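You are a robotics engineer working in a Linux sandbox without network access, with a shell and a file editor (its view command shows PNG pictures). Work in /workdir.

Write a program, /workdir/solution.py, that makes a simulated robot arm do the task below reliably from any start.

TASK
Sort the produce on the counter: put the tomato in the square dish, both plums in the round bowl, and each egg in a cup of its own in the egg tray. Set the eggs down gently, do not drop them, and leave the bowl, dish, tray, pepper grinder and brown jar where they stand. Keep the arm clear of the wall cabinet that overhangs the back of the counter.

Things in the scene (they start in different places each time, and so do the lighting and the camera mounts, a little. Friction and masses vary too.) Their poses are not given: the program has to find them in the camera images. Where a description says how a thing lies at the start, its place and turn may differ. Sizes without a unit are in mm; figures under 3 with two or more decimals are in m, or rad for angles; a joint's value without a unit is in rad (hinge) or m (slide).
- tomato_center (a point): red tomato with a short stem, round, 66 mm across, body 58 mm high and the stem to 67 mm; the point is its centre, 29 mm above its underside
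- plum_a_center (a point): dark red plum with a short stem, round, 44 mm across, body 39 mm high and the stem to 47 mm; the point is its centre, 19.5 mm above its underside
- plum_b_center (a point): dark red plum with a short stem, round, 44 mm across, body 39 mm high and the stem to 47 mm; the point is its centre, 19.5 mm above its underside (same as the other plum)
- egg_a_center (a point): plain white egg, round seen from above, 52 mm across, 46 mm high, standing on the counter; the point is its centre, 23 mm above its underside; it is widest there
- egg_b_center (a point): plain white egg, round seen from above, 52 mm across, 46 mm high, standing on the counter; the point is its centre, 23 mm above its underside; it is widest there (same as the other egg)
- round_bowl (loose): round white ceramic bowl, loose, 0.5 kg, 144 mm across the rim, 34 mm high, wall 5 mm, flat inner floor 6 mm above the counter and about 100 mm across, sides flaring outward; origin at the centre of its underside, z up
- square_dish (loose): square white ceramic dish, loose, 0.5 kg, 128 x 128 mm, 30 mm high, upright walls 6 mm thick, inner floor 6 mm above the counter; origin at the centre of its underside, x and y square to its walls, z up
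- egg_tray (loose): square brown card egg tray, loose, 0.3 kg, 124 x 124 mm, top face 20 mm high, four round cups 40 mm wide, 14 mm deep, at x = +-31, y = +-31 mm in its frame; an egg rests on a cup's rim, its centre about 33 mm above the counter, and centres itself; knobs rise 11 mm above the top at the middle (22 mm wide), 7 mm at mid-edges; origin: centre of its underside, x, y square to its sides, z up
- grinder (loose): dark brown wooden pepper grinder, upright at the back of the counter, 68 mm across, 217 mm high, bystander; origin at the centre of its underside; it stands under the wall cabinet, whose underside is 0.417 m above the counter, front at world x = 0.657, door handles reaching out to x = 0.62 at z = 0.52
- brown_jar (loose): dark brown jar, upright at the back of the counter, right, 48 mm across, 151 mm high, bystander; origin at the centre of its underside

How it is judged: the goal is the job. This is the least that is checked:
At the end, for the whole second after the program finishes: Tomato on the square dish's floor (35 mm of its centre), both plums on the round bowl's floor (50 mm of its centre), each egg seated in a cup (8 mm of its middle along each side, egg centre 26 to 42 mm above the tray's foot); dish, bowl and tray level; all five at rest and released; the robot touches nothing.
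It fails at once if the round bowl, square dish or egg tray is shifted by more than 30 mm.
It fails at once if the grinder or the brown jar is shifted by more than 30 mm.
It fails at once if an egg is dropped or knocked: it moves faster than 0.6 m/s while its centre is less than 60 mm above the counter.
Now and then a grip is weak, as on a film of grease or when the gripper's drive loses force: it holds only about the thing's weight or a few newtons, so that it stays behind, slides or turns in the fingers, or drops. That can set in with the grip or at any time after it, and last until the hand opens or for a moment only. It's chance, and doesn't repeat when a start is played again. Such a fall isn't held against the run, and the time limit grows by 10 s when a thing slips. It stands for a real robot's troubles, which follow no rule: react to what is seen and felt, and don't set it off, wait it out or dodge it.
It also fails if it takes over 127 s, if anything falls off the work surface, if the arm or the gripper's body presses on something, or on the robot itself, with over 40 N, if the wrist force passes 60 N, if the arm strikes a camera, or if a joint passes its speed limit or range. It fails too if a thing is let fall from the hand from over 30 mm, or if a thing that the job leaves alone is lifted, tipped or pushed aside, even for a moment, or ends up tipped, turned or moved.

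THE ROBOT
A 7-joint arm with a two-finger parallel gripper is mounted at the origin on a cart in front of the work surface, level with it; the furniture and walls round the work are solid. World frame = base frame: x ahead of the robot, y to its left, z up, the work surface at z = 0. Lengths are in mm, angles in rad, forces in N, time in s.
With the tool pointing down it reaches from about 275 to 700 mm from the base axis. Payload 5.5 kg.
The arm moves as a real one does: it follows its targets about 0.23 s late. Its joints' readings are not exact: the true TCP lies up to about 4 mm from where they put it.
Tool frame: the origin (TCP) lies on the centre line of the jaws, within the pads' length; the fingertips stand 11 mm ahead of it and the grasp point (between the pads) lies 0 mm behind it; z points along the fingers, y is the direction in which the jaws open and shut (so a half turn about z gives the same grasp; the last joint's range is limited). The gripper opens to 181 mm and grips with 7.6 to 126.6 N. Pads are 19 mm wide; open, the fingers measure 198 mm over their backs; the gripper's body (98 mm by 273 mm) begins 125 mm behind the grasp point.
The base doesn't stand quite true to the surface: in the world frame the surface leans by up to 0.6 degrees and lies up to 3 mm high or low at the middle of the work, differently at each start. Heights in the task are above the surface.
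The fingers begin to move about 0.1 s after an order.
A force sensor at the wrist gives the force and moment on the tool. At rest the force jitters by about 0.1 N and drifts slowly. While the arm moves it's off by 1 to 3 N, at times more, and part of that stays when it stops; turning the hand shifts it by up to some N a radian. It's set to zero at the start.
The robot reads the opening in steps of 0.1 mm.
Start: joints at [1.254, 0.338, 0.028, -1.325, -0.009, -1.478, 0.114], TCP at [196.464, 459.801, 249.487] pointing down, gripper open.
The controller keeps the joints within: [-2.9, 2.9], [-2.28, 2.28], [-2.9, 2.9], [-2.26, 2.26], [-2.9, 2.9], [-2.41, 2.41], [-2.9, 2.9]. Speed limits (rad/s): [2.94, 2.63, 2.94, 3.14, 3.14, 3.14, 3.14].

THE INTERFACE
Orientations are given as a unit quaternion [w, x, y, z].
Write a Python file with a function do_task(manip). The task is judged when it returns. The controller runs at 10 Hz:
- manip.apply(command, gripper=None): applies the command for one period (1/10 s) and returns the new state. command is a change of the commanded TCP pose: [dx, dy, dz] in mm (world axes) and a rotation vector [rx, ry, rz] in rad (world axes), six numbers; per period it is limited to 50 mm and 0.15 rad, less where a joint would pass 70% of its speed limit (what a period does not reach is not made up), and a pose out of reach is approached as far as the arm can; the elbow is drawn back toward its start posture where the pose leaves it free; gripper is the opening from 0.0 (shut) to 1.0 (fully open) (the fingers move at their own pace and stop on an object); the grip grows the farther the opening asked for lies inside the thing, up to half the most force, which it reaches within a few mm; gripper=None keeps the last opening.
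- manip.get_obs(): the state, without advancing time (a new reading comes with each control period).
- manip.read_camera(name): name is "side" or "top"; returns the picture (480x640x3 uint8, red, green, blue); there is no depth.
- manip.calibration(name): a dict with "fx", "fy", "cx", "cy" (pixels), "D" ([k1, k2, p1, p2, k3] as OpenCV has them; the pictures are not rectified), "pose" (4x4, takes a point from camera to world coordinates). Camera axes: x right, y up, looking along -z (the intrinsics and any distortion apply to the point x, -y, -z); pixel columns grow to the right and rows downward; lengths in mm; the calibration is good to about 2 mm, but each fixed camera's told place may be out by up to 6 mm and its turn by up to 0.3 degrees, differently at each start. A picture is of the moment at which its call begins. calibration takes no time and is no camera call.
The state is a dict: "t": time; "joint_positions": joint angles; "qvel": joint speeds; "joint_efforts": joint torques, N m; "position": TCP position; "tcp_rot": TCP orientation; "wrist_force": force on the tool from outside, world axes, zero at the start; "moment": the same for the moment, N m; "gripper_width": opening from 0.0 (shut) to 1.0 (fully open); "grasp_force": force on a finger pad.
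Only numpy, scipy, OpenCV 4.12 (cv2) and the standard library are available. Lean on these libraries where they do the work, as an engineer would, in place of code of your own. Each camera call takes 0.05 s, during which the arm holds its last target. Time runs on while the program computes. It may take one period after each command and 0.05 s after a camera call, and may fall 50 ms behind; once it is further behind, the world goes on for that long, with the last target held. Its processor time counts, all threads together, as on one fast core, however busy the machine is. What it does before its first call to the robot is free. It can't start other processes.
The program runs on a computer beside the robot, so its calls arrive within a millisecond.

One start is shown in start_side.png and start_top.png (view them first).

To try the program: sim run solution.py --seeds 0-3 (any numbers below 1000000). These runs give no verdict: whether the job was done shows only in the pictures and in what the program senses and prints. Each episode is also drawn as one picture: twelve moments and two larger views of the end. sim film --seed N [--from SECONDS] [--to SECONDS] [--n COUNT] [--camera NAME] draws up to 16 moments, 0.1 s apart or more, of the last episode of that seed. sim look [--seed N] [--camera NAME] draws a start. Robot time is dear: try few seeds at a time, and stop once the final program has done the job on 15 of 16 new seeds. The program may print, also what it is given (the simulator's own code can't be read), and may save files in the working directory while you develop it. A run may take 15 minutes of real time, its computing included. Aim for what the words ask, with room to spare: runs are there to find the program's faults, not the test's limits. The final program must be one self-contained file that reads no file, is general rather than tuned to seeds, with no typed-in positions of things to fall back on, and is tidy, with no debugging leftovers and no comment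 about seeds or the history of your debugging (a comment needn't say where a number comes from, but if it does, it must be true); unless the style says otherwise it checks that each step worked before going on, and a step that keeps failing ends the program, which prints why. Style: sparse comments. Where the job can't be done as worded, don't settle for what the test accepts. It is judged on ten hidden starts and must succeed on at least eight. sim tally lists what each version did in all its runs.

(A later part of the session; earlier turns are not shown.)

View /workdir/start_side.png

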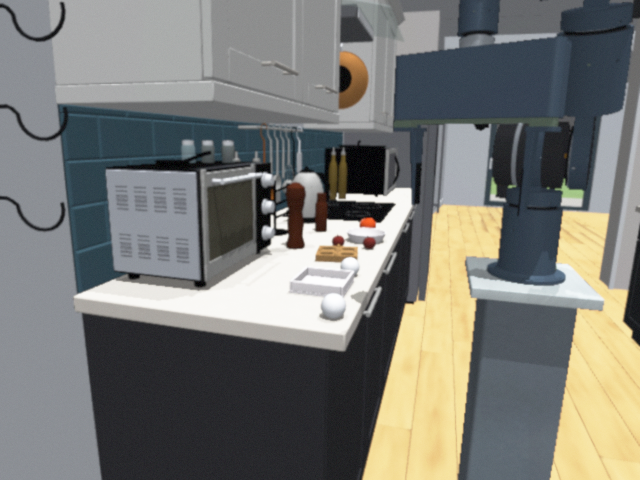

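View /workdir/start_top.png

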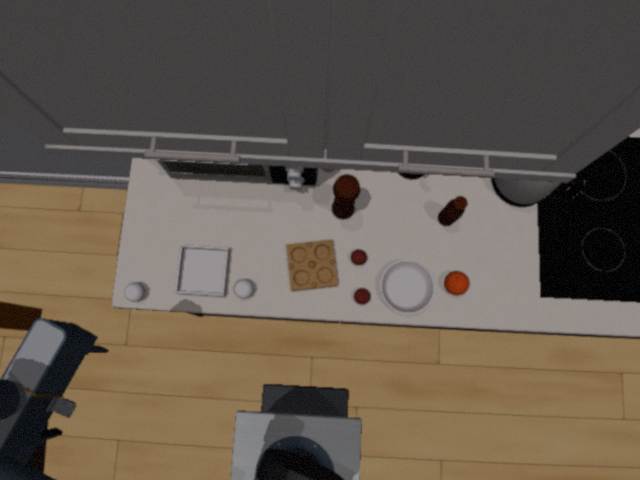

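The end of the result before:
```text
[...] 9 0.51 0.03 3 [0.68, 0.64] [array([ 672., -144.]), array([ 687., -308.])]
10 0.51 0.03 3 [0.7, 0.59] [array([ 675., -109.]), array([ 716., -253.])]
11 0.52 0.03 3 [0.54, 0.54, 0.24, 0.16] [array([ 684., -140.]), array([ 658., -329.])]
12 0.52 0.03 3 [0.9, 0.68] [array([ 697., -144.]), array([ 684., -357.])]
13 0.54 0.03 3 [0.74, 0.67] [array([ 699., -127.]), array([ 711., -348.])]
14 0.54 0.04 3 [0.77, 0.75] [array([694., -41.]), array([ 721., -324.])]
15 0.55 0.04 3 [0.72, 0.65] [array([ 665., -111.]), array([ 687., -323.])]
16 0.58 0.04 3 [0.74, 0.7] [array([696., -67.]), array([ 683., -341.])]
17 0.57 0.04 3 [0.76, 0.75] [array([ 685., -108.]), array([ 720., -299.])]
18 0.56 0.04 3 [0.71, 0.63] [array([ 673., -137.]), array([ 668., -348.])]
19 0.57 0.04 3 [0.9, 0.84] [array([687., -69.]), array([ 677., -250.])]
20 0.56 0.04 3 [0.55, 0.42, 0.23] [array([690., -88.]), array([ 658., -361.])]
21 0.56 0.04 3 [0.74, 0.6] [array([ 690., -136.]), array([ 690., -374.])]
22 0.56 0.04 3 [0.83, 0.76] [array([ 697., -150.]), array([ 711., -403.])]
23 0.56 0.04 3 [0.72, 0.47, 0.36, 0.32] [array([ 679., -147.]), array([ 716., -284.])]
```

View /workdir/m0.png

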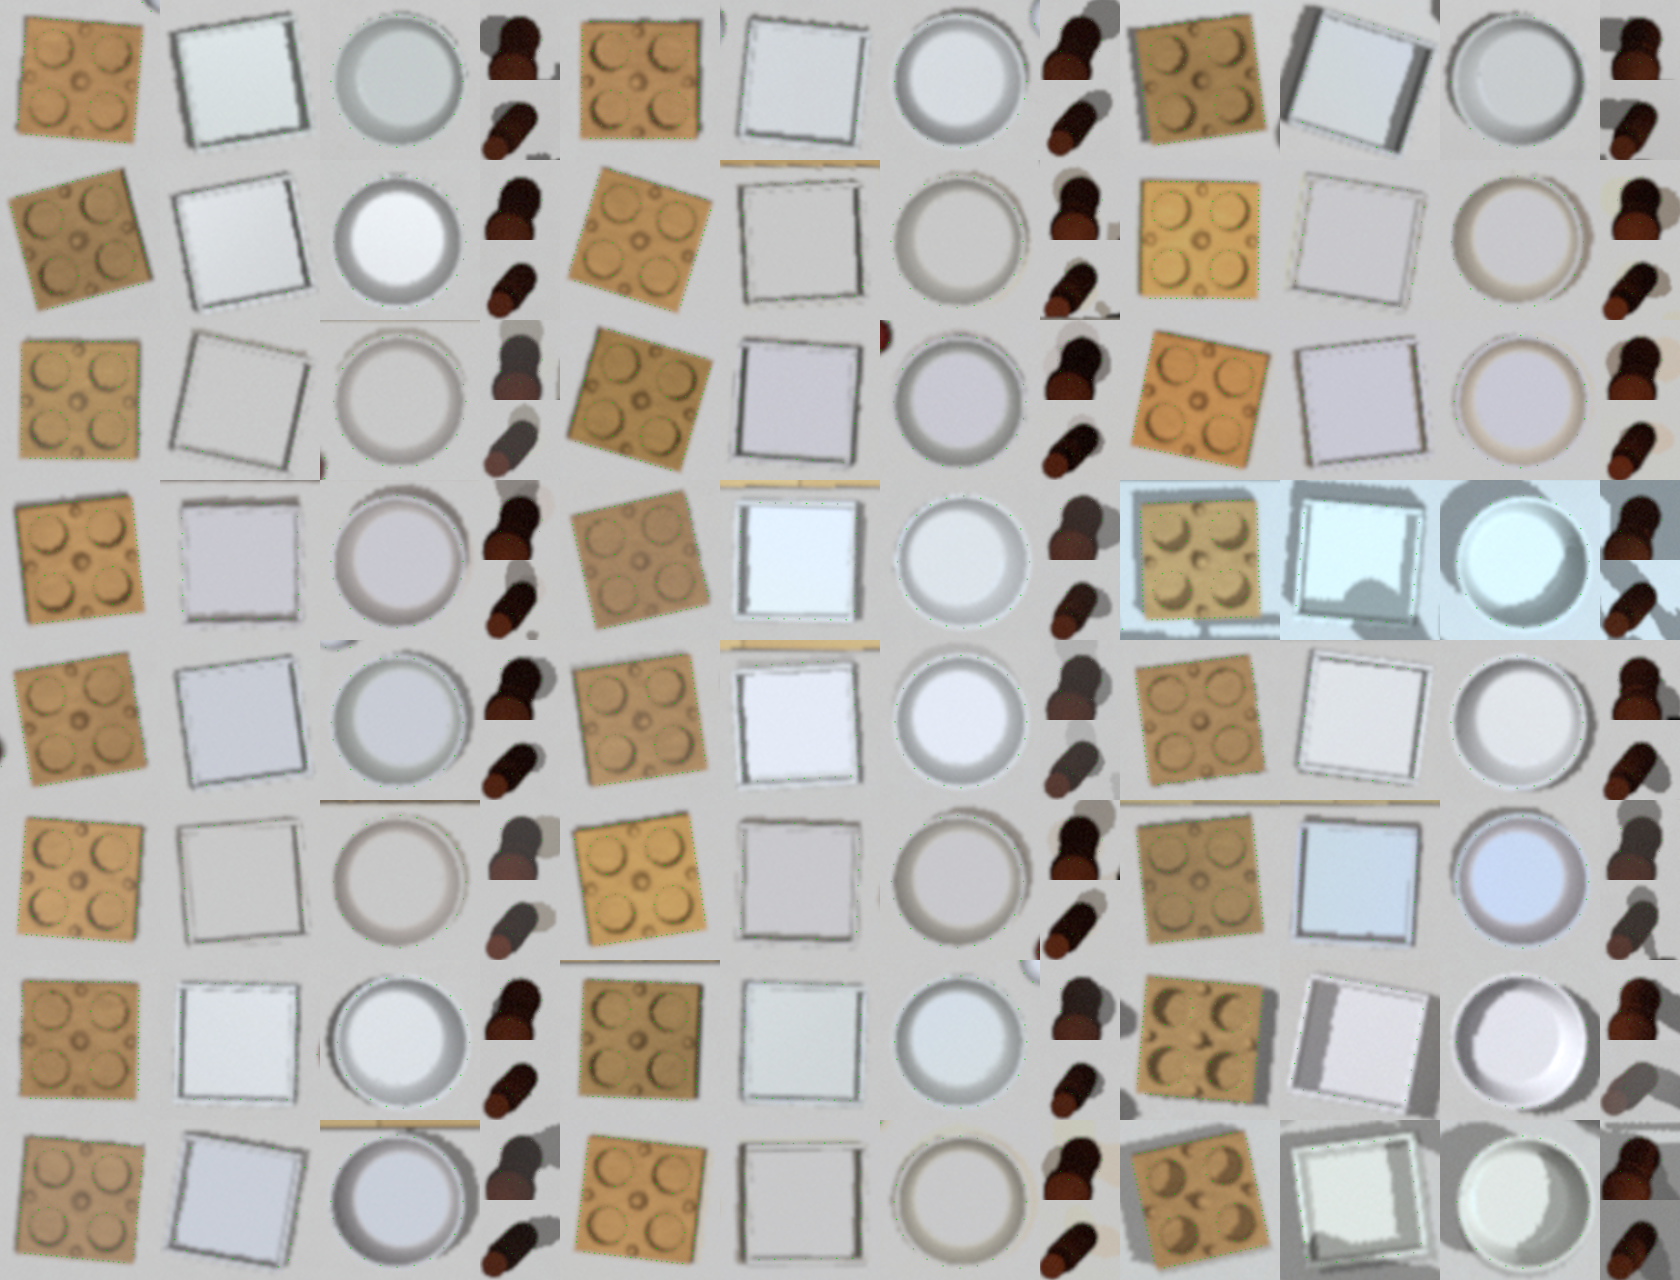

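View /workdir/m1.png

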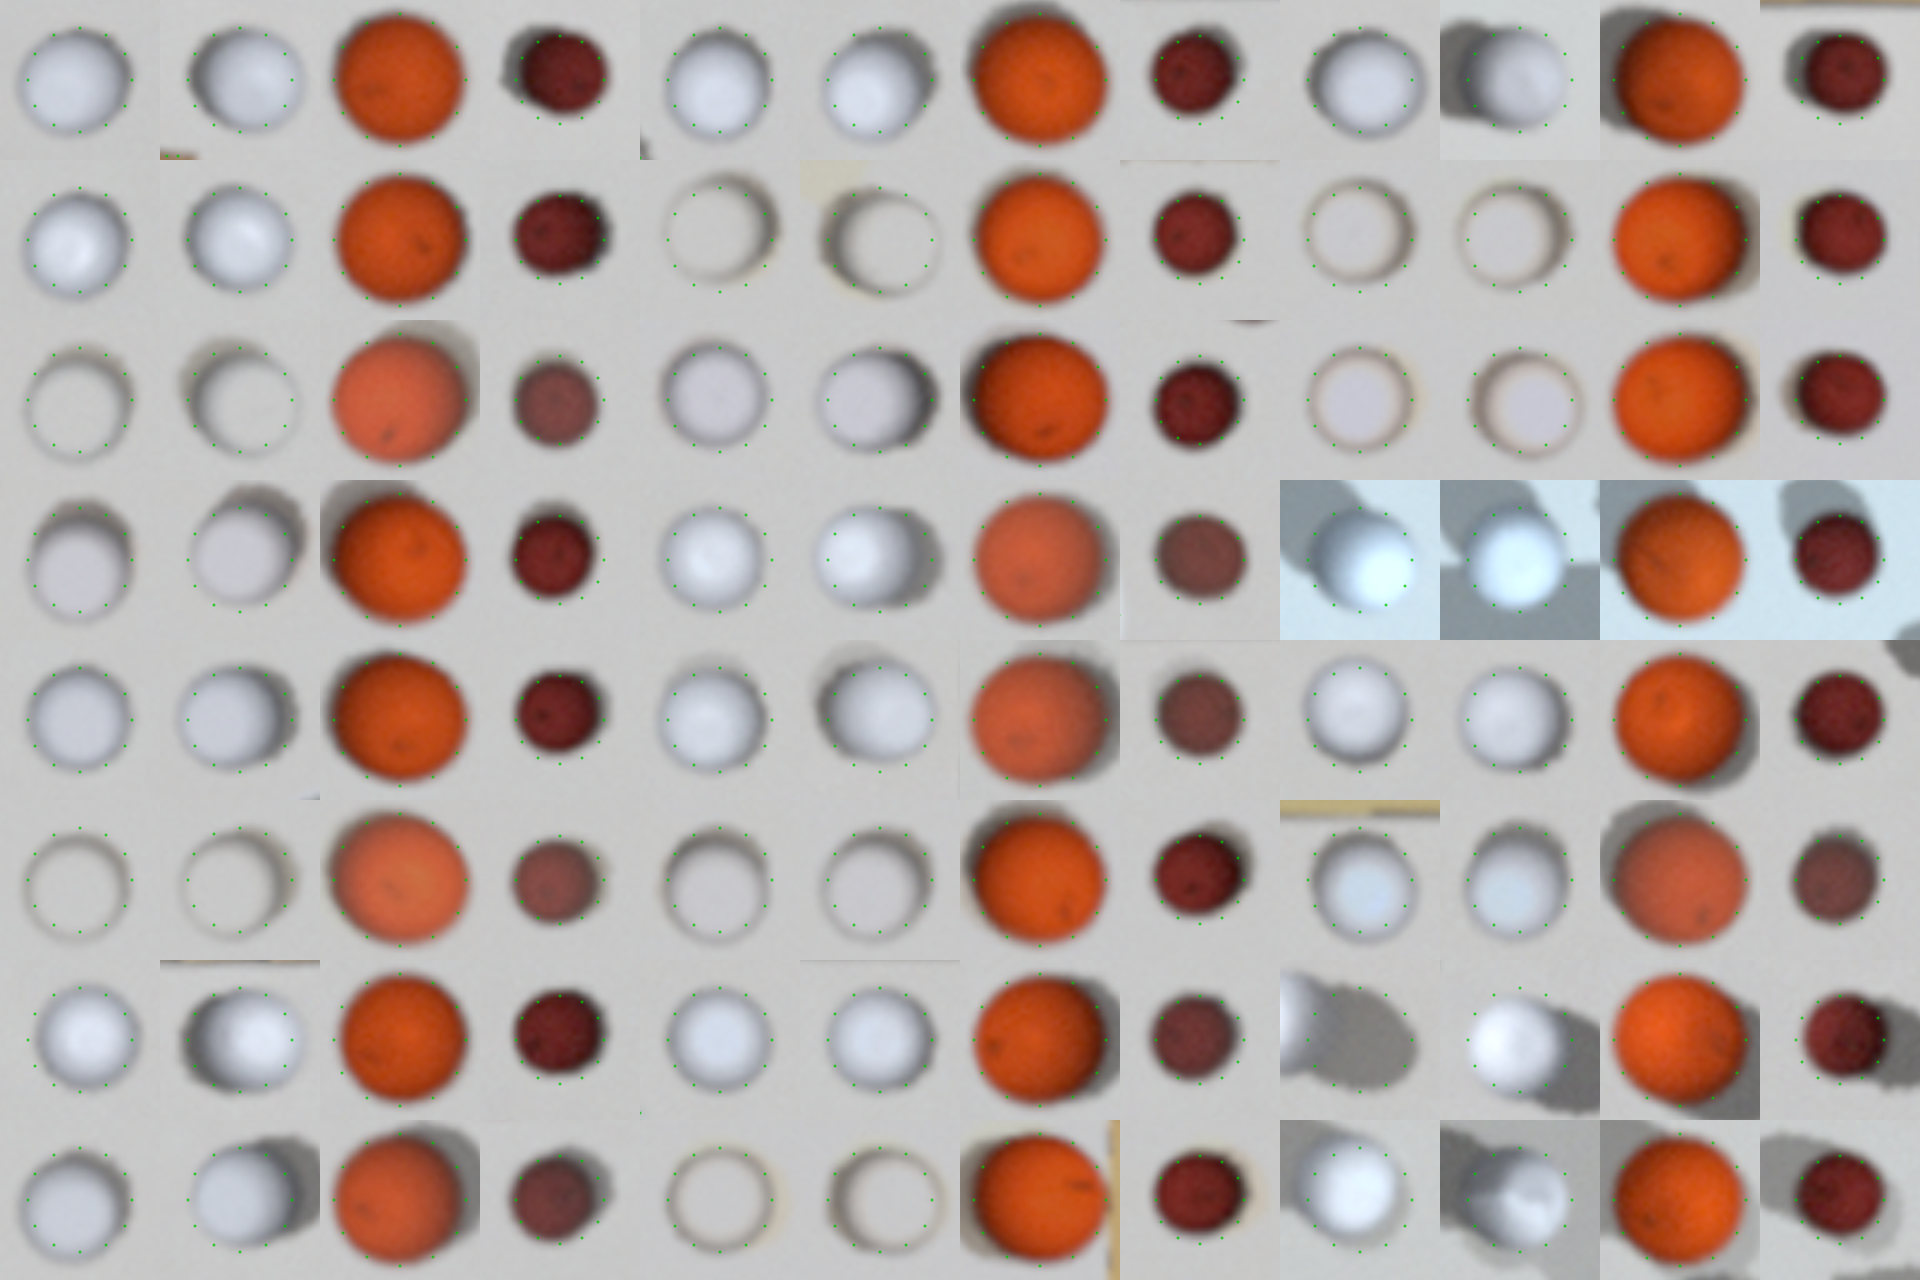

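```bash
cd /workdir; python3 - <<'E'
s=open('part1.py').read()
s=s.replace("import minimize","import least_squares, minimize")
s=s.replace("""                xy = polish(lambda p: -outward_slope(grad, p + radius * normals, normals).mean(), guess, [1, 1])
""","""                xy = polish(lambda p: -outward_slope(grad, p[:2] + p[2] * normals, normals).mean(),
                            np.append(guess, radius - 2), [1, 1, 1])[:2]
""")
s=s.replace("""        self.image = image / np.median(image[middle][::7], axis=0)
""","""        counter = image[middle][::7]
        self.image = image / np.median(counter[counter[:, 2] >= np.median(counter[:, 2])], axis=0)
""")
s=s[:s.index("    def eggs(")]+'''    def eggs(self, visible):
        """White, round in outline and, unlike a shadow, darkening toward the rim."""
        radius = RADIUS["egg"]
        d = offsets(radius + 3)
        outline = self.edge_match(abs(abs(d) - radius + 1) < 3.5, np.angle(d))
        grad = gradient(self.grey)
        grad /= np.hypot(abs(grad), 0.015)
        ring = abs(abs(d) - 19) < 3.5
        inward = -np.exp(1j * np.angle(d)) * ring / ring.sum()
        dome = correlate(grad.real, inward.real) + correlate(grad.imag, inward.imag)
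        score = np.sqrt(outline.clip(0) * dome.clip(0)) * visible * (disc_mean(self.white, 18) > 0.8)
        found = []
        for _ in range(3):
            guess, best = peak(score)
            if best > 0.0:
                found.append(Thing("egg", self.egg_centre(guess), best))
                score[norm(PLAN - guess) < 1.7 * radius] = 0
        return found

    def egg_centre(self, guess):
        """Fit a smoothly shaded ball and its shadow to the picture."""
        radius = RADIUS["egg"]
        near = norm(PLAN - guess) < radius + 9
        points, colours = PLAN[near] - guess, self.image[near]
        slant = (guess - self.camera.eye[:2]) / self.camera.eye[2]
        unstretch = np.eye(2) - 0.39 * np.outer(slant, slant)

        def misfit(p):
            u, v = ((points - p[:2]) @ unstretch / radius).T
            rho = np.hypot(u, v)
            egg = expit((1 - rho) * radius / 0.9)
            shadow = expit((p[4] - norm(points - p[2:4])) / 1.2)
            w = np.sqrt(np.logaddexp(0, 20 * (1 - rho ** 2)) / 20)
            shading = np.array([u ** 0, u, v, w, u * u, u * v, v * v, u * w, v * w])
            basis = np.vstack([shading * egg, 1 - egg, shadow * (1 - egg)])
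            weights = np.linalg.solve(basis @ basis.T + 1e-4 * np.eye(len(basis)), basis @ colours)
            return np.append(basis.T @ weights - colours, 0.03 * (p[4] - radius))

        around = directions(16)
        dark_side = around[np.argmin(sample(self.grey, guess + (radius + 3) * around))]
        fits = [least_squares(misfit, np.r_[0.1, 0.1, k * dark_side, radius], max_nfev=15, ftol=1e-4) for k in (5, 16)]
        shift = min(fits, key=lambda f: f.cost).x[:2]
        return guess + shift if norm(shift) < 9 else guess
'''
s=s.replace("import Rotation\n","import Rotation\nfrom scipy.special import expit\n")
open('part1.py','w').write(s)
E
sed -i 's/for t in e\[:2\]+fr\[:2\]/for t in e[:2]+fr[1:2]/; s/np.hstack(eg\[i:i+3\]) for i in range(0,24,3)/np.hstack(eg[i:i+4]) for i in range(0,24,4)/;s/round(x.yaw,2).item()/round(float(x.yaw),2)/' tv.py; OMP_NUM_THREADS=1 python3 tv.py | cut -c1-40
```

View /workdir/m1.png

```text
0 0.55 0.11 3 [0.81, 0.76, 0.38] [array(
1 0.54 0.1 3 [0.84, 0.78, 0.35] [array([
2 0.53 0.11 3 [0.86, 0.58, 0.44] [array(
3 0.52 0.1 3 [0.84, 0.83, 0.38] [array([
4 0.52 0.11 3 [0.73, 0.69, 0.36] [array(
5 0.52 0.1 3 [0.83, 0.79, 0.31] [array([
6 0.53 0.11 3 [0.77, 0.69, 0.34] [array(
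7 0.53 0.11 3 [0.87, 0.77, 0.37] [array(
8 0.53 0.1 3 [0.85, 0.81, 0.36] [array([
9 0.52 0.1 3 [0.77, 0.73, 0.36] [array([
10 0.52 0.1 3 [0.83, 0.74, 0.34] [array(
11 0.52 0.12 3 [0.78, 0.6, 0.41] [array(
12 0.52 0.1 3 [0.87, 0.76, 0.41] [array(
13 0.52 0.12 3 [0.81, 0.78, 0.36] [array
14 0.51 0.11 3 [0.85, 0.81, 0.32] [array
15 0.51 0.09 3 [0.79, 0.73, 0.4] [array(
16 0.51 0.1 3 [0.8, 0.76, 0.43] [array([
17 0.52 0.1 3 [0.83, 0.8, 0.38] [array([
18 0.54 0.1 3 [0.85, 0.76, 0.34] [array(
19 0.54 0.11 3 [0.86, 0.84, 0.36] [array
20 0.52 0.13 3 [0.72, 0.53, 0.32] [array
21 0.53 0.11 3 [0.82, 0.71, 0.37] [array
22 0.53 0.1 3 [0.85, 0.8, 0.36] [array([
23 0.52 0.12 3 [0.79, 0.59, 0.35] [array
```

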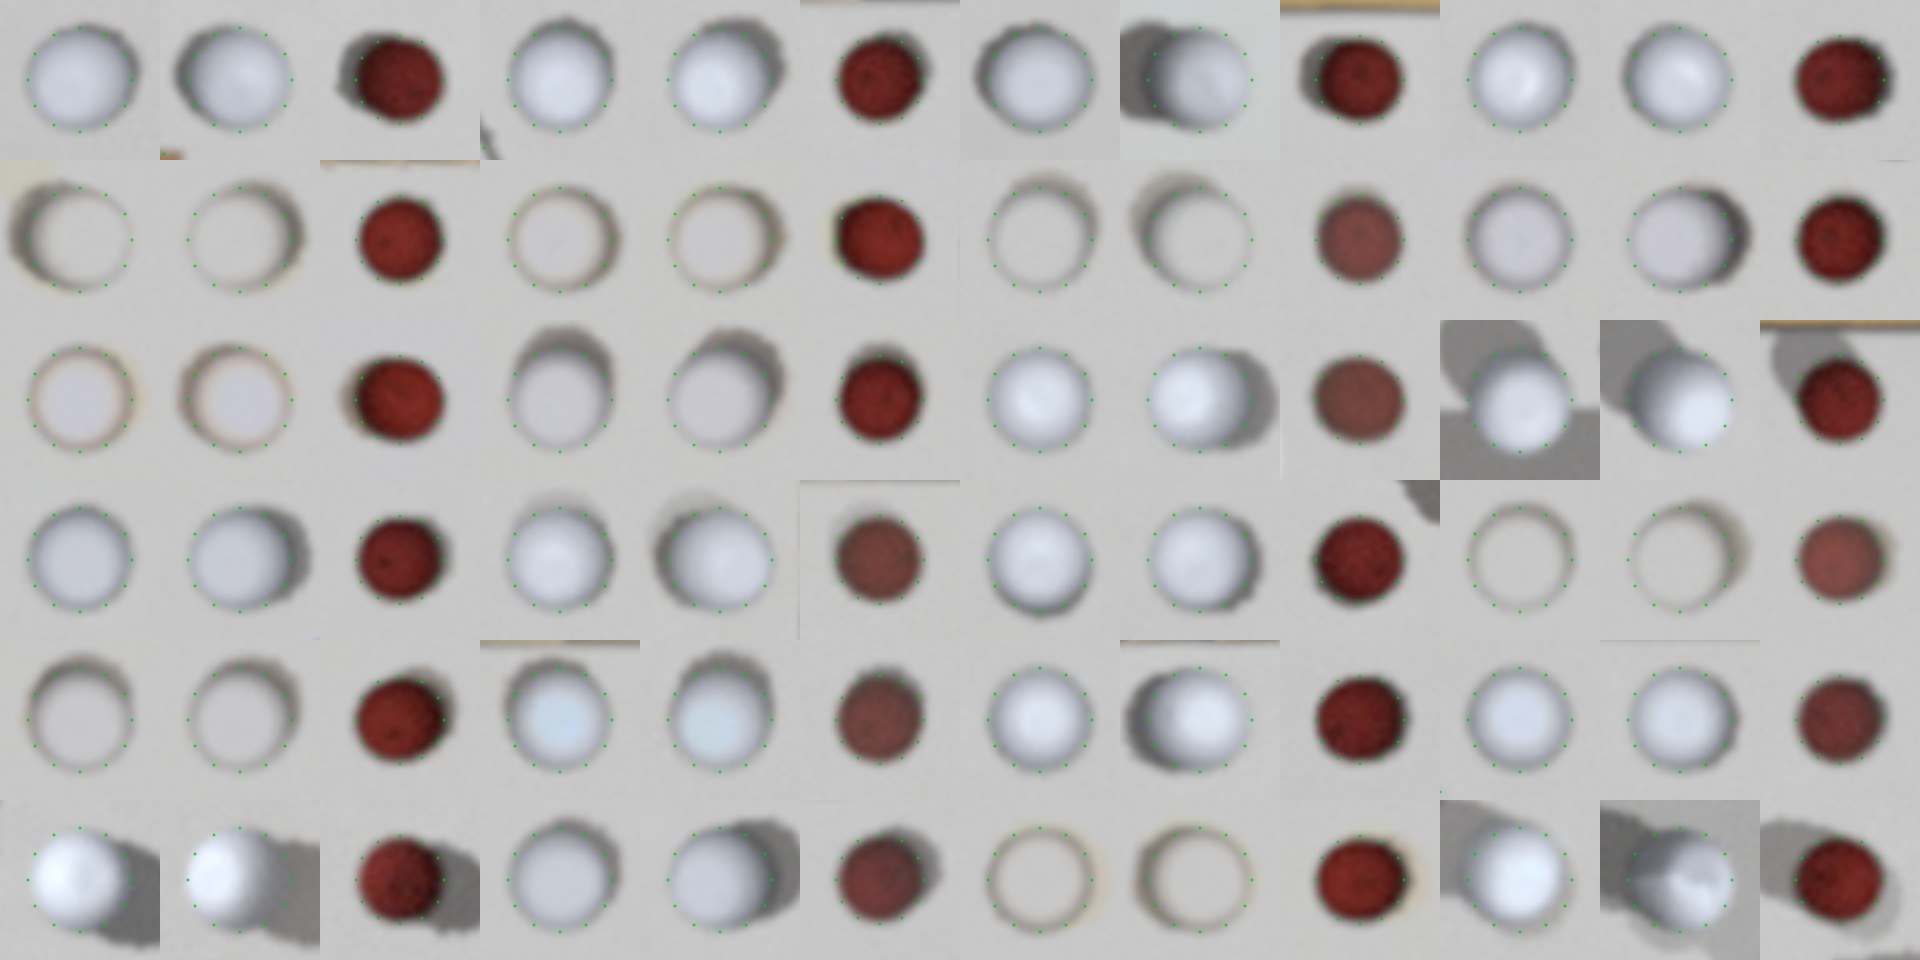

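```bash
cd /workdir; python3 - <<'E'
s=open('part1.py').read()
s=s.replace("def eggs(self, visible):","def eggs(self, trust):").replace("* visible * (disc","* trust * (disc")
s=s.replace("range(3):\n            guess, best","range(COUNT[\"egg\"]):\n            guess, best").replace("best > 0.0","best > 0.42").replace("self.egg_centre(guess), best)","self.egg_centre(guess))")
s+='''
    def fingertip_shift(self, position, rotation):
        """How far the shut fingertips appear from where the joints put them; None if they are not seen."""
        across, back = np.linspace(-5, 5, 8), np.linspace(TIP - 5, TIP - 25, 8)
        rims = [[(PAD_HALF, y, TIP) for y in across]]
        for side in (-1, 1):
            facing = side * rotation.inv().apply(self.camera.eye - position)[1] > 0
            rims.append([(-PAD_HALF if facing else PAD_HALF, side * FINGER, z) for z in back])
        world = rotation.apply(np.concatenate(rims)) + position
        points = self.camera.slide(world[:, :2], world[:, 2:], PLAN_Z).reshape(3, -1, 2)
        normals = (points[:, -1:] - points[:, :1]) @ turn(np.pi / 2)
        normals *= np.sign((normals * (points[:, 3:4] - points.mean((0, 1)))).sum(-1, keepdims=True))
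        normals /= norm(normals)[..., None]
        shade = self.image[..., 0]
        shifts = np.mgrid[-20:21, -20:21].reshape(2, -1).T
        trials = points + shifts[:, None, None]
        steps = np.log((sample(shade, trials + 4 * normals) + 0.1) / (sample(shade, trials - 4 * normals) + 0.1))
        contrast = steps.mean(-1).min(-1)
        if contrast.max() < 0.15:
            return None
        grad = gradient(shade)
        return polish(lambda p: outward_slope(grad, points + p, normals).mean(), shifts[contrast.argmax()], [1, 1])
'''
s=s.replace('''CABINET_X = 657.0
HANDLE_X = 620.0
''','''
CABINET_X = 657.0
HANDLE_X = 620.0
APPLIANCE_X = 715.0

OPENING = 181.0
TIP = 11.0
PAD_HALF = 9.5
FINGER = 8.5
WRIST_LENGTH = 445.0
TRAVEL_Z = 105.0
''')
s+='''

# ---------------------------------------------------------------- planning
# A pose is (x, y, z above the counter, yaw, lean). Lean draws the wrist back from the cabinet.

BODY = np.array([(x, y, z) for x in (-49, 0, 49) for y in np.linspace(-137, 137, 12) for z in (-125, -200)]
                + [(-95, y, -120) for y in (-20, 20)], float)


def orientation(pose):
    angles = np.stack([np.full_like(pose[..., 3], np.pi), pose[..., 3], -pose[..., 4]], axis=-1)
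    return Rotation.from_euler("xzy", angles)


def tool_points(poses, points):
    return points @ orientation(poses).as_matrix().transpose(0, 2, 1) + poses[:, None, :3]


def finger_points(width):
    return np.array([(x, side * (width / 2 + FINGER), z)
                     for x in (-PAD_HALF, 0, PAD_HALF) for side in (-1, 1) for z in (TIP, 0, -12, -25, -40)])


def least_lean(xy):
    """Lean that keeps the wrist housing, which juts out to the arm's left, 30 mm off the cabinet's handles."""
    bearing = np.arctan2(xy[..., 1], xy[..., 0])
    housing = 58 * np.cos(bearing) + 150 * np.maximum(-np.sin(bearing), 0)
    return np.arcsin(np.clip((xy[..., 0] + housing + 30 - HANDLE_X) / WRIST_LENGTH, 0, 0.7))


def distance(thing, points):
    """Distance from points to a thing, counting the space beneath it as solid."""
    local, z = thing.local(points[..., :2]), points[..., 2]
    r = norm(local)

    def column(sideways, top):
        return np.hypot(sideways.clip(0), (z - top).clip(0)) + np.maximum(sideways, z - top).clip(None, 0)

    if thing.kind in CENTRE:
        return column(r, thing.base + CENTRE[thing.kind]) - RADIUS[thing.kind]
    if thing.kind == "dish":
        return column(abs(abs(local).max(-1) - 61) - 3, 30)
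    if thing.kind == "bowl":
        return column(np.maximum(r - 72, np.interp(z, [FLOOR, 34], [50, 67]) - r), 34)
    if thing.kind == "tray":
        knobs = [column(r, 20) - 11] + [column(norm(local - 53 * d), 20) - 7 for d in directions(4)]
        return np.min(knobs + [np.where(z < 22, abs(local).max(-1) - 62, np.inf)], axis=0)
    return column(r - RADIUS[thing.kind], HEIGHT[thing.kind])


def clearance(things, points):
    return np.min([distance(thing, points).min(-1) for thing in things], axis=0)


class Scene:
    def __init__(self, fixtures):
        self.fixtures = {thing.kind: thing for thing in fixtures}
        self.produce = []

    def others(self, item=None):
        return [*self.fixtures.values(), *(thing for thing in self.produce if thing is not item)]

    def container_at(self, xy):
        if norm(xy - self.fixtures["bowl"].xy) < 68:
            return "bowl"
        return next((kind for kind in ("dish", "tray") if abs(self.fixtures[kind].local(xy)).max() < 62), None)

    def ground(self, xy):
        return {None: 0.0, "tray": 20.0}.get(self.container_at(xy), FLOOR)

    def off_cup(self, xy):
        return norm(self.fixtures["tray"].local(xy) - CUPS).min()

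    def rest_height(self, xy):
        return CUP_SEAT if self.off_cup(xy) < 12 else self.ground(xy)

    def is_sorted(self, item):
        if item.kind == "egg":
            return self.off_cup(item.xy) < 6
        return norm(item.xy - self.fixtures[HOME[item.kind]].xy) < {"tomato": 28, "plum": 44}[item.kind]

    def body_clearance(self, poses):
        points = tool_points(poses, BODY)
        tall = [self.fixtures["grinder"], self.fixtures["jar"]]
        return np.minimum(clearance(tall, points), APPLIANCE_X - points[..., 0].max(-1))

    def holds(self, item, xy):
        """Ways to hold the item resting at xy: poses, room behind the fingers, and costs."""
        base = self.rest_height(xy)
        z = base + CENTRE[item.kind] + {"tomato": -4, "plum": 0, "egg": 3}[item.kind]
        poses = np.array([(*xy, z, yaw, least_lean(xy) + extra)
                          for yaw in np.radians(np.arange(-90, 91, 7.5)) for extra in (0, 0.08, 0.16, 0.26)])
        fingers = finger_points(2 * RADIUS[item.kind])
        raised = (self.ground(xy) + 3.5 - tool_points(poses, fingers)[..., 2].min(-1)).clip(0)
        poses[:, 2] += raised
        room = clearance(self.others(item), tool_points(poses, fingers))
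        twist = abs(poses[:, 3] - np.arctan2(xy[1], xy[0]))
        cost = (0.1 * (22 - room).clip(0) ** 2 + (20 - self.body_clearance(poses)).clip(0) ** 2 + raised ** 2
                + abs(poses[:, 3]) + 6 * poses[:, 4] + 1000 * (twist > 2.3))
        return poses, room, cost

    def places(self, item):
        """Free resting places in the item's container, with their costs."""
        home = self.fixtures[HOME[item.kind]]
        spots = home.world({"tomato": np.zeros((1, 2)), "plum": 26 * directions(12), "egg": CUPS}[item.kind])
        for xy in spots:
            gaps = [norm(xy - p.xy) - RADIUS[p.kind] - RADIUS[item.kind] for p in self.produce if p is not item]
            yield xy, 0.3 * max(8 - min(gaps, default=8), 0) ** 2

    def transfer(self, item):
        """The cheapest way to move the item home."""
        picks, pick_room, pick_cost = self.holds(item, item.xy)
        up = orientation(picks).as_matrix()[:, 2]
        options = []
        for xy, spot_cost in self.places(item):
            drops, drop_room, drop_cost = self.holds(item, xy)
            tipping = norm(up[:, None] - orientation(drops).as_matrix()[:, 2])
            cost = pick_cost[:, None] + drop_cost + 100 * tipping ** 2 + abs(picks[:, None, 3] - drops[:, 3])
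            i, j = np.unravel_index(cost.argmin(), cost.shape)
            options.append(Transfer(item, picks[i], drops[j], pick_room[i], drop_room[j], cost[i, j] + spot_cost))
        return min(options, key=lambda option: option.cost)

    def route(self, start, goal):
        """Poses from start to goal, bowed toward the robot as far as the gripper's body needs."""
        s = np.linspace(0, 1, 41)
        for bow in range(0, 201, 20):
            poses = start + s[:, None] * (goal - start)
            poses[:, 0] -= bow * np.sin(np.pi * s)
            poses[:, :2] *= np.maximum(1, 285 / norm(poses[:, :2]))[:, None]
            poses[:, 4] = np.maximum(poses[:, 4], least_lean(poses[:, :2]))
            room = self.body_clearance(poses)
            if room.min() >= min(22, room[0] - 2, room[-1] - 2):
                return poses
        raise Failure("no clear way past the grinder and the jar")

    def skyline(self, route, item):
        """Height of the tallest thing that the carried item passes over."""
        tops = [p.base + HEIGHT[p.kind] for p in self.produce
                if p is not item and norm(route[:, :2] - p.xy).min() < RADIUS[p.kind] + RADIUS[item.kind] + 20]
        return max(tops + [34])


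@dataclass
class Transfer:
    item: Thing
    pick: np.ndarray
    drop: np.ndarray
    pick_room: float
    drop_room: float
    cost: float


# ---------------------------------------------------------------- motion

def with_z(pose, z):
    return np.r_[pose[:2], z, pose[3:]]


class Arm:
    def __init__(self, manip):
        self.manip = manip
        self.state = manip.get_obs()
        self.surface = np.poly1d([0.0])  # counter height along y
        self.opening = OPENING
        self.resync()
        heading = self.rotation.apply([1, 0, 0])
        self.pose = np.r_[self.position, np.arctan2(heading[1], heading[0]), 0.0]

    @property
    def width(self):
        return self.state["gripper_width"] * OPENING

    @property
    def height(self):
        return self.state["position"][2] - self.surface(self.state["position"][1])

    def measured(self):
        return np.array(self.state["position"]), Rotation.from_quat(self.state["tcp_rot"], scalar_first=True)

    def resync(self):
        self.position, self.rotation = self.measured()

    def step(self, pose=None):
        if pose is not None:
            self.pose = pose
        position, rotation = self.pose[:3] + (0, 0, self.surface(self.pose[1])), orientation(self.pose)
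        command = np.r_[position - self.position, (rotation * self.rotation.inv()).as_rotvec()]
        self.position, self.rotation = position, rotation
        self.state = self.manip.apply(command, float(np.clip(self.opening / OPENING, 0, 1)))

    def wait(self, periods):
        for _ in range(periods):
            self.step()

    def follow(self, route, speed, stop=None):
        """Run along a list of poses with smooth ramps; False if stop() ended it early."""
        legs = np.diff(route, axis=0)
        seconds = np.sqrt((norm(legs[:, :3]) / speed) ** 2 + (legs[:, 3] / 1.1) ** 2 + (legs[:, 4] / 0.6) ** 2)
        clock = np.r_[0, np.cumsum(seconds)]
        pace = np.convolve(np.ones(int(clock[-1] * 10) + 1), [1, 2, 3, 3, 2, 1])
        for t in np.cumsum(pace) / pace.sum() * clock[-1]:
            self.step(np.array([np.interp(t, clock, column) for column in route.T]))
            if stop and stop():
                return False
        return True

    def move_z(self, z, speed, stop=None):
        return self.follow(np.array([self.pose, with_z(self.pose, z)]), speed, stop)

    def settle(self, tolerance=1.0):
        for _ in range(3):
            for _ in range(10):
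                position, rotation = self.measured()
                if norm(position - self.position) < tolerance and (rotation * self.rotation.inv()).magnitude() < 0.02:
                    return
                self.step()
            if norm(position - self.position) > 40:
                break
            self.resync()
            tolerance += 0.5
        raise Failure("the arm does not reach its target")

    def feeler(self, limit):
        """A test for an upward push on the tool, relative to the present reading."""
        zero = self.state["wrist_force"][2]
        return lambda: self.state["wrist_force"][2] - zero > limit

    def touch_down(self, lowest, speed, stop=None):
        """Creep down until something is felt; returns the height of the touch, or None."""
        forces = [self.state["wrist_force"][2]]
        while self.height > lowest and self.pose[2] > lowest - 10 and not (stop and stop()):
            self.step(with_z(self.pose, self.pose[2] - speed / 10))
            forces.append(self.state["wrist_force"][2])
            if forces[-1] - np.median(forces[:-1]) > 2.5:
                touch = self.height
                self.step(with_z(self.pose, touch + 0.3))
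                return touch
        return None

    def grip(self, diameter):
        """Close slowly until the pads press; False if nothing of that size is between them."""
        while self.opening > diameter - 16:
            if self.state["grasp_force"] > 4:
                self.opening = self.width - SQUEEZE
                self.wait(3)
                return abs(self.width - diameter + 2) < 8 and not self.is_empty()
            self.opening -= 5 if self.opening > diameter + 10 else 2.5
            self.step()
        return False

    def is_empty(self):
        return self.state["grasp_force"] < 0.2 and self.width < self.opening + 0.5

    def release(self, opening):
        for self.opening in np.linspace(self.width, opening, 4):
            self.step()
        self.wait(3)

SQUEEZE = 4.0

# ---------------------------------------------------------------- the job

# Poses in which the arm leaves the top camera's view of the counter free.
LOOKOUTS = np.array([(x, y, 130, 0.6 * np.arctan2(y, x), 0)
                     for x, y in ((290, 320), (290, 160), (290, 0), (230, -190), (190, -330))])


def jaw_gap(room):
    """Play on each side of an item, sharing the room evenly between the finger's two faces."""
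    return np.clip(room / 2, 3, 11)


class Job:
    def __init__(self, manip):
        self.manip = manip
        self.camera = Camera(manip.calibration("top"))
        self.arm = Arm(manip)
        self.camera_error = np.zeros((2, 2))  # slope along y and offset, for x and for y
        self.scene = None
        self.trust = None

    def view(self):
        return View(self.camera, [self.manip.read_camera("top") for _ in range(3)])

    def locate(self, thing, z):
        """From plan coordinates to the arm's, for a thing seen at height z."""
        xy = thing.xy - np.array([thing.xy[1], 1]) @ self.camera_error
        return replace(thing, xy=self.camera.slide(xy, PLAN_Z, z + self.arm.surface(xy[1])))

    def survey(self):
        view = self.view()
        tray, dish = view.tray(), view.dish()
        bowl, tall = view.bowl(dish), view.bystanders()
        fixtures = [tray, dish, bowl, *tall]
        # White crockery has egg-like curves, so an egg there needs a better score.
        crockery = (norm(PLAN - bowl.xy) < 72) | (abs(dish.local(PLAN)).max(-1) < 64)
        hidden = view.hidden_by(tall[0]) | view.hidden_by(tall[1]) | (PLAN[..., 0] > APPLIANCE_X + 20)
        self.trust = np.where(crockery, 0.8, 1.0) * ~hidden
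        self.scene = Scene(fixtures)
        self.find_produce(view)
        self.calibrate()
        self.scene = Scene([self.locate(thing, PLAN_Z) for thing in fixtures])
        self.find_produce(view)

    def find_produce(self, view):
        self.scene.produce = []
        for seen in view.red_fruit(self.trust > 0) + view.eggs(self.trust):
            seen.base = self.scene.rest_height(self.locate(seen, CENTRE[seen.kind] + FLOOR).xy)
            self.scene.produce.append(self.locate(seen, CENTRE[seen.kind] + seen.base))

    def travel(self, goal, tolerance=3.0):
        self.arm.follow(self.scene.route(self.arm.pose, goal), 380)
        self.arm.settle(tolerance)

    def calibrate(self):
        """On each side, show the fingertips to the camera and feel for the counter."""
        self.arm.opening = 0.0
        ys, shifts, levels = zip(*[self.calibrate_near(y) for y in (300, -280)])
        self.camera_error = np.polyfit(ys, shifts, 1)
        self.arm.surface = np.poly1d(np.polyfit(ys, levels, 1))

    def calibrate_near(self, y):
        arm = self.arm
        spots = np.mgrid[540:621:10, y - 120:y + 121:10].reshape(2, -1).T.astype(float)
        poses = np.column_stack([at_height(spots, TIP), np.zeros(len(spots)), least_lean(spots)])
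        room = clearance(self.scene.others(), tool_points(poses, finger_points(0)))
        merit = np.minimum(room, 40) + np.minimum(self.scene.body_clearance(poses), 30) - 0.03 * norm(spots - (580, y))
        for _ in range(3):
            pose = poses[merit.argmax()]
            merit[norm(spots - pose[:2]) < 50] = -np.inf
            self.travel(np.r_[pose[:2], TRAVEL_Z, 0, 0.66], 1.5)
            measured = arm.measured()
            shift = self.view().fingertip_shift(*measured)
            if shift is None:
                continue
            tip_drop = TIP * np.cos(pose[4]) + PAD_HALF * np.sin(pose[4])
            arm.follow(np.array([arm.pose, with_z(pose, tip_drop + 14)]), 150)
            arm.settle(2)
            touch = arm.touch_down(tip_drop - 14, 12)
            arm.move_z(TRAVEL_Z, 300)
            if touch is not None:
                return pose[1], shift, touch - tip_drop
        raise Failure("cannot see the fingertips or feel the counter")

    def look(self):
        """Step aside and find the produce afresh, from a second lookout if some is not seen."""
        order = np.argsort(norm(LOOKOUTS[:, :2] - self.arm.pose[:2]))
        for lookout in LOOKOUTS[order[[0, 2]]]:
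            self.travel(lookout, 15)
            self.find_produce(self.view())
            if not self.missing():
                return

    def missing(self):
        kinds = [item.kind for item in self.scene.produce]
        return [kind for kind, count in COUNT.items() if kinds.count(kind) < count]

    def carry_out(self, move):
        """Pick, carry and set down one item; returns what went wrong, if anything."""
        arm, item = self.arm, move.item
        diameter = 2 * RADIUS[item.kind]
        arm.opening = pick_opening = diameter + 2 * jaw_gap(move.pick_room)
        self.travel(with_z(move.pick, TRAVEL_Z))
        if not arm.move_z(move.pick[2], 90, arm.feeler(7)):
            arm.step(with_z(arm.pose, arm.height + 5))
            return "the fingers met something on the way down"
        arm.settle()
        if not arm.grip(diameter):
            arm.release(pick_opening)
            return "the grip missed"

        hang = move.pick[2] - item.base
        route = self.scene.route(with_z(move.pick, hang + 45), with_z(move.drop, hang + 45))
        route[:, 2] = self.scene.skyline(route, item) + 15 + hang
        seat = self.scene.rest_height(move.drop[:2]) + hang
        if not (arm.move_z(route[0, 2], 90, arm.is_empty) and arm.follow(route, 200, arm.is_empty)
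                and arm.move_z(seat + 12, 60, arm.is_empty)):
            arm.release(diameter + 8)
            return "it slipped from the fingers"
        arm.settle(2)
        touch = arm.touch_down(seat - 6, 13, arm.is_empty)
        arm.release(diameter + 2 * min(jaw_gap(move.drop_room), 6))
        return None if touch is not None else "no touch was felt on setting it down"

    def run(self):
        self.survey()
        if self.missing():
            self.look()
        tries = dict.fromkeys(COUNT, 0)
        while unsorted := [item for item in self.scene.produce if not self.scene.is_sorted(item)]:
            move = min(map(self.scene.transfer, unsorted),
                       key=lambda m: m.cost + 0.03 * abs(m.pick[1] - self.arm.pose[1]))
            kind = move.item.kind
            tries[kind] += 1
            if tries[kind] > COUNT[kind] + 3:
                raise Failure(f"the {kind} is still not in place after repeated tries")
            trouble = self.carry_out(move)
            if trouble:
                print(f"{kind}: {trouble}")
            self.arm.move_z(TRAVEL_Z, 180)
            self.look()
        if self.missing():
            raise Failure("cannot find: " + ", ".join(self.missing()))


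def do_task(manip):
    try:
        Job(manip).run()
        print("All five are seen in their places.")
    except Failure as failure:
        print(f"Stopped: {failure}.")
'''
open('solution.py','w').write(s)
E
cat > harness.py <<'E'

import pickle as _pk
_L={'log':[],'views':[]}
class _M:
    def __init__(s,m): s.m=m
    def __getattr__(s,k): return getattr(s.m,k)
    def apply(s,c,g=None):
        o=s.m.apply(c,g); _L['log'].append((c,g,o)); return o
def _t(): return '%5.1f'%(_L['log'][-1][2]['t'] if _L['log'] else 0)
def _wrap(cls,name,pre=None,post=None):
    f=getattr(cls,name)
    def g(s,*a,**k):
        if pre: pre(s,*a)
        r=f(s,*a,**k)
        if post: post(s,r,*a)
        return r
    setattr(cls,name,g)
np.set_printoptions(precision=1,suppress=True,linewidth=200)
_wrap(View,'__init__',pre=lambda s,c,p:_L['views'].append((_t(),np.mean(p,0,dtype='f4').round().astype('u1'),_L['log'][-1][2] if _L['log'] else None)))
_wrap(Job,'calibrate_near',post=lambda s,r,y:print(_t(),'cal',s.arm.pose[:2],r[1],round(r[2],1)))
_C={}
def _pre(s,m): _C.clear(); _C['m']=m; _C['s']=f'{_t()} {m.item.kind} {m.pick} -> {m.drop} room {m.pick_room:.0f} {m.drop_room:.0f} c {m.cost:.0f}'; _C['seat']=s.scene.rest_height(m.drop[:2])+m.pick[2]-m.item.base
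def _add(x):
    if _C: _C['s']+=x
_wrap(Job,'carry_out',pre=_pre)
_wrap(Arm,'grip',post=lambda s,r,*a:_add(f" w {s.width:.1f} F {s.state['grasp_force']:.0f}"))
_wrap(Arm,'touch_down',post=lambda s,r,*a:_C and _add(f" touch {None if r is None else round(r-_C['seat'],1)}"))
_wrap(Arm,'resync',pre=lambda s:_L['log'] and print(_t(),'RESYNC',s.state['position']-s.position))
def _post(s,r):
    if _C:
        m=_C['m']; e=[p.xy-m.drop[:2] for p in s.scene.produce if p.kind==m.item.kind]
        print(_C['s'],'err',min(e,key=norm) if e else None,s.missing() or ''); _C.clear()
_wrap(Job,'look',post=_post)
_do=do_task
def do_task(m):
    try: _do(_M(m))
    finally:
        _L['cal']=m.calibration('top'); _L['end']=[m.read_camera('top'),m.read_camera('side')]
        n='data/r_%.3f.pkl'%_L['cal']['pose'][0][3]; _pk.dump(_L,open(n,'wb')); print(_C.get('s',''),'FILE',n)
E
cat > go.sh <<'E'
cat solution.py harness.py $2 > dev.py; sim run dev.py --seeds $1 > run.log; grep -v '^ *printed\|^ *FILE' run.log
python3 - <<'P'
import re,os
for s,f in re.findall(r'seed (\d+):.*?FILE (\S+)',open('run.log').read(),re.S): os.rename(f,f'data/r{s}.pkl')
P
E
time bash go.sh 0
```

```text
seed 0: ran (89.66 s, 1.26 s of it while the program computed)
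  peaks (forces smoothed over 0.04 s; joint_speed as a share of its limit): {'wrist_N': 57.0, 'joint_speed': 0.48}
      7.2 cal [540. 280.] [ 2.5 -4.3] 12.0
     14.0 cal [ 600. -260.] [-0.9  0.9] 3.1
     14.0 tomato [ 474.1 -125.6   25.    -0.7    0. ] -> [536.8 280.7  31.   -0.7   0. ] room 21 21 c 1 w 61.7 F 63 touch -4.8 err [ 0.3 -1.3] 
     29.7 plum [516.6 406.   19.5   0.    0. ] -> [ 461.2 -328.2   25.5    0.     0. ] room 31 8 c 19 w 41.3 F 63 touch 7.9 err [ 1.4 -0.4] 
     46.1 plum [ 479.  -200.9   19.5    0.     0.1] -> [ 513.2 -328.2   25.5    0.     0.1] room 25 8 c 21 w 41.5 F 63 touch 1.2 err [ 3.1 -0.4] 
     59.7 egg [457.2  95.8  26.   -0.1   0.1] -> [518.4 -28.   36.   -0.1   0.1] room 32 9 c 18 w 49.0 F 63 touch 2.3 err [0.5 2. ] 
     72.1 egg [ 513.  -473.2   26.     0.     0.2] -> [580.2 -33.2  36.    0.    0.1] room 40 9 c 19 w 48.8 F 21 touch -5.4 err [-0.2  3.1] 
    All five are seen in their places.
seed 0 drawn, picture: /workdir/pics/film_26_0.png
1 run

real	1m43.372s
user	0m0.056s
sys	0m0.008s
```

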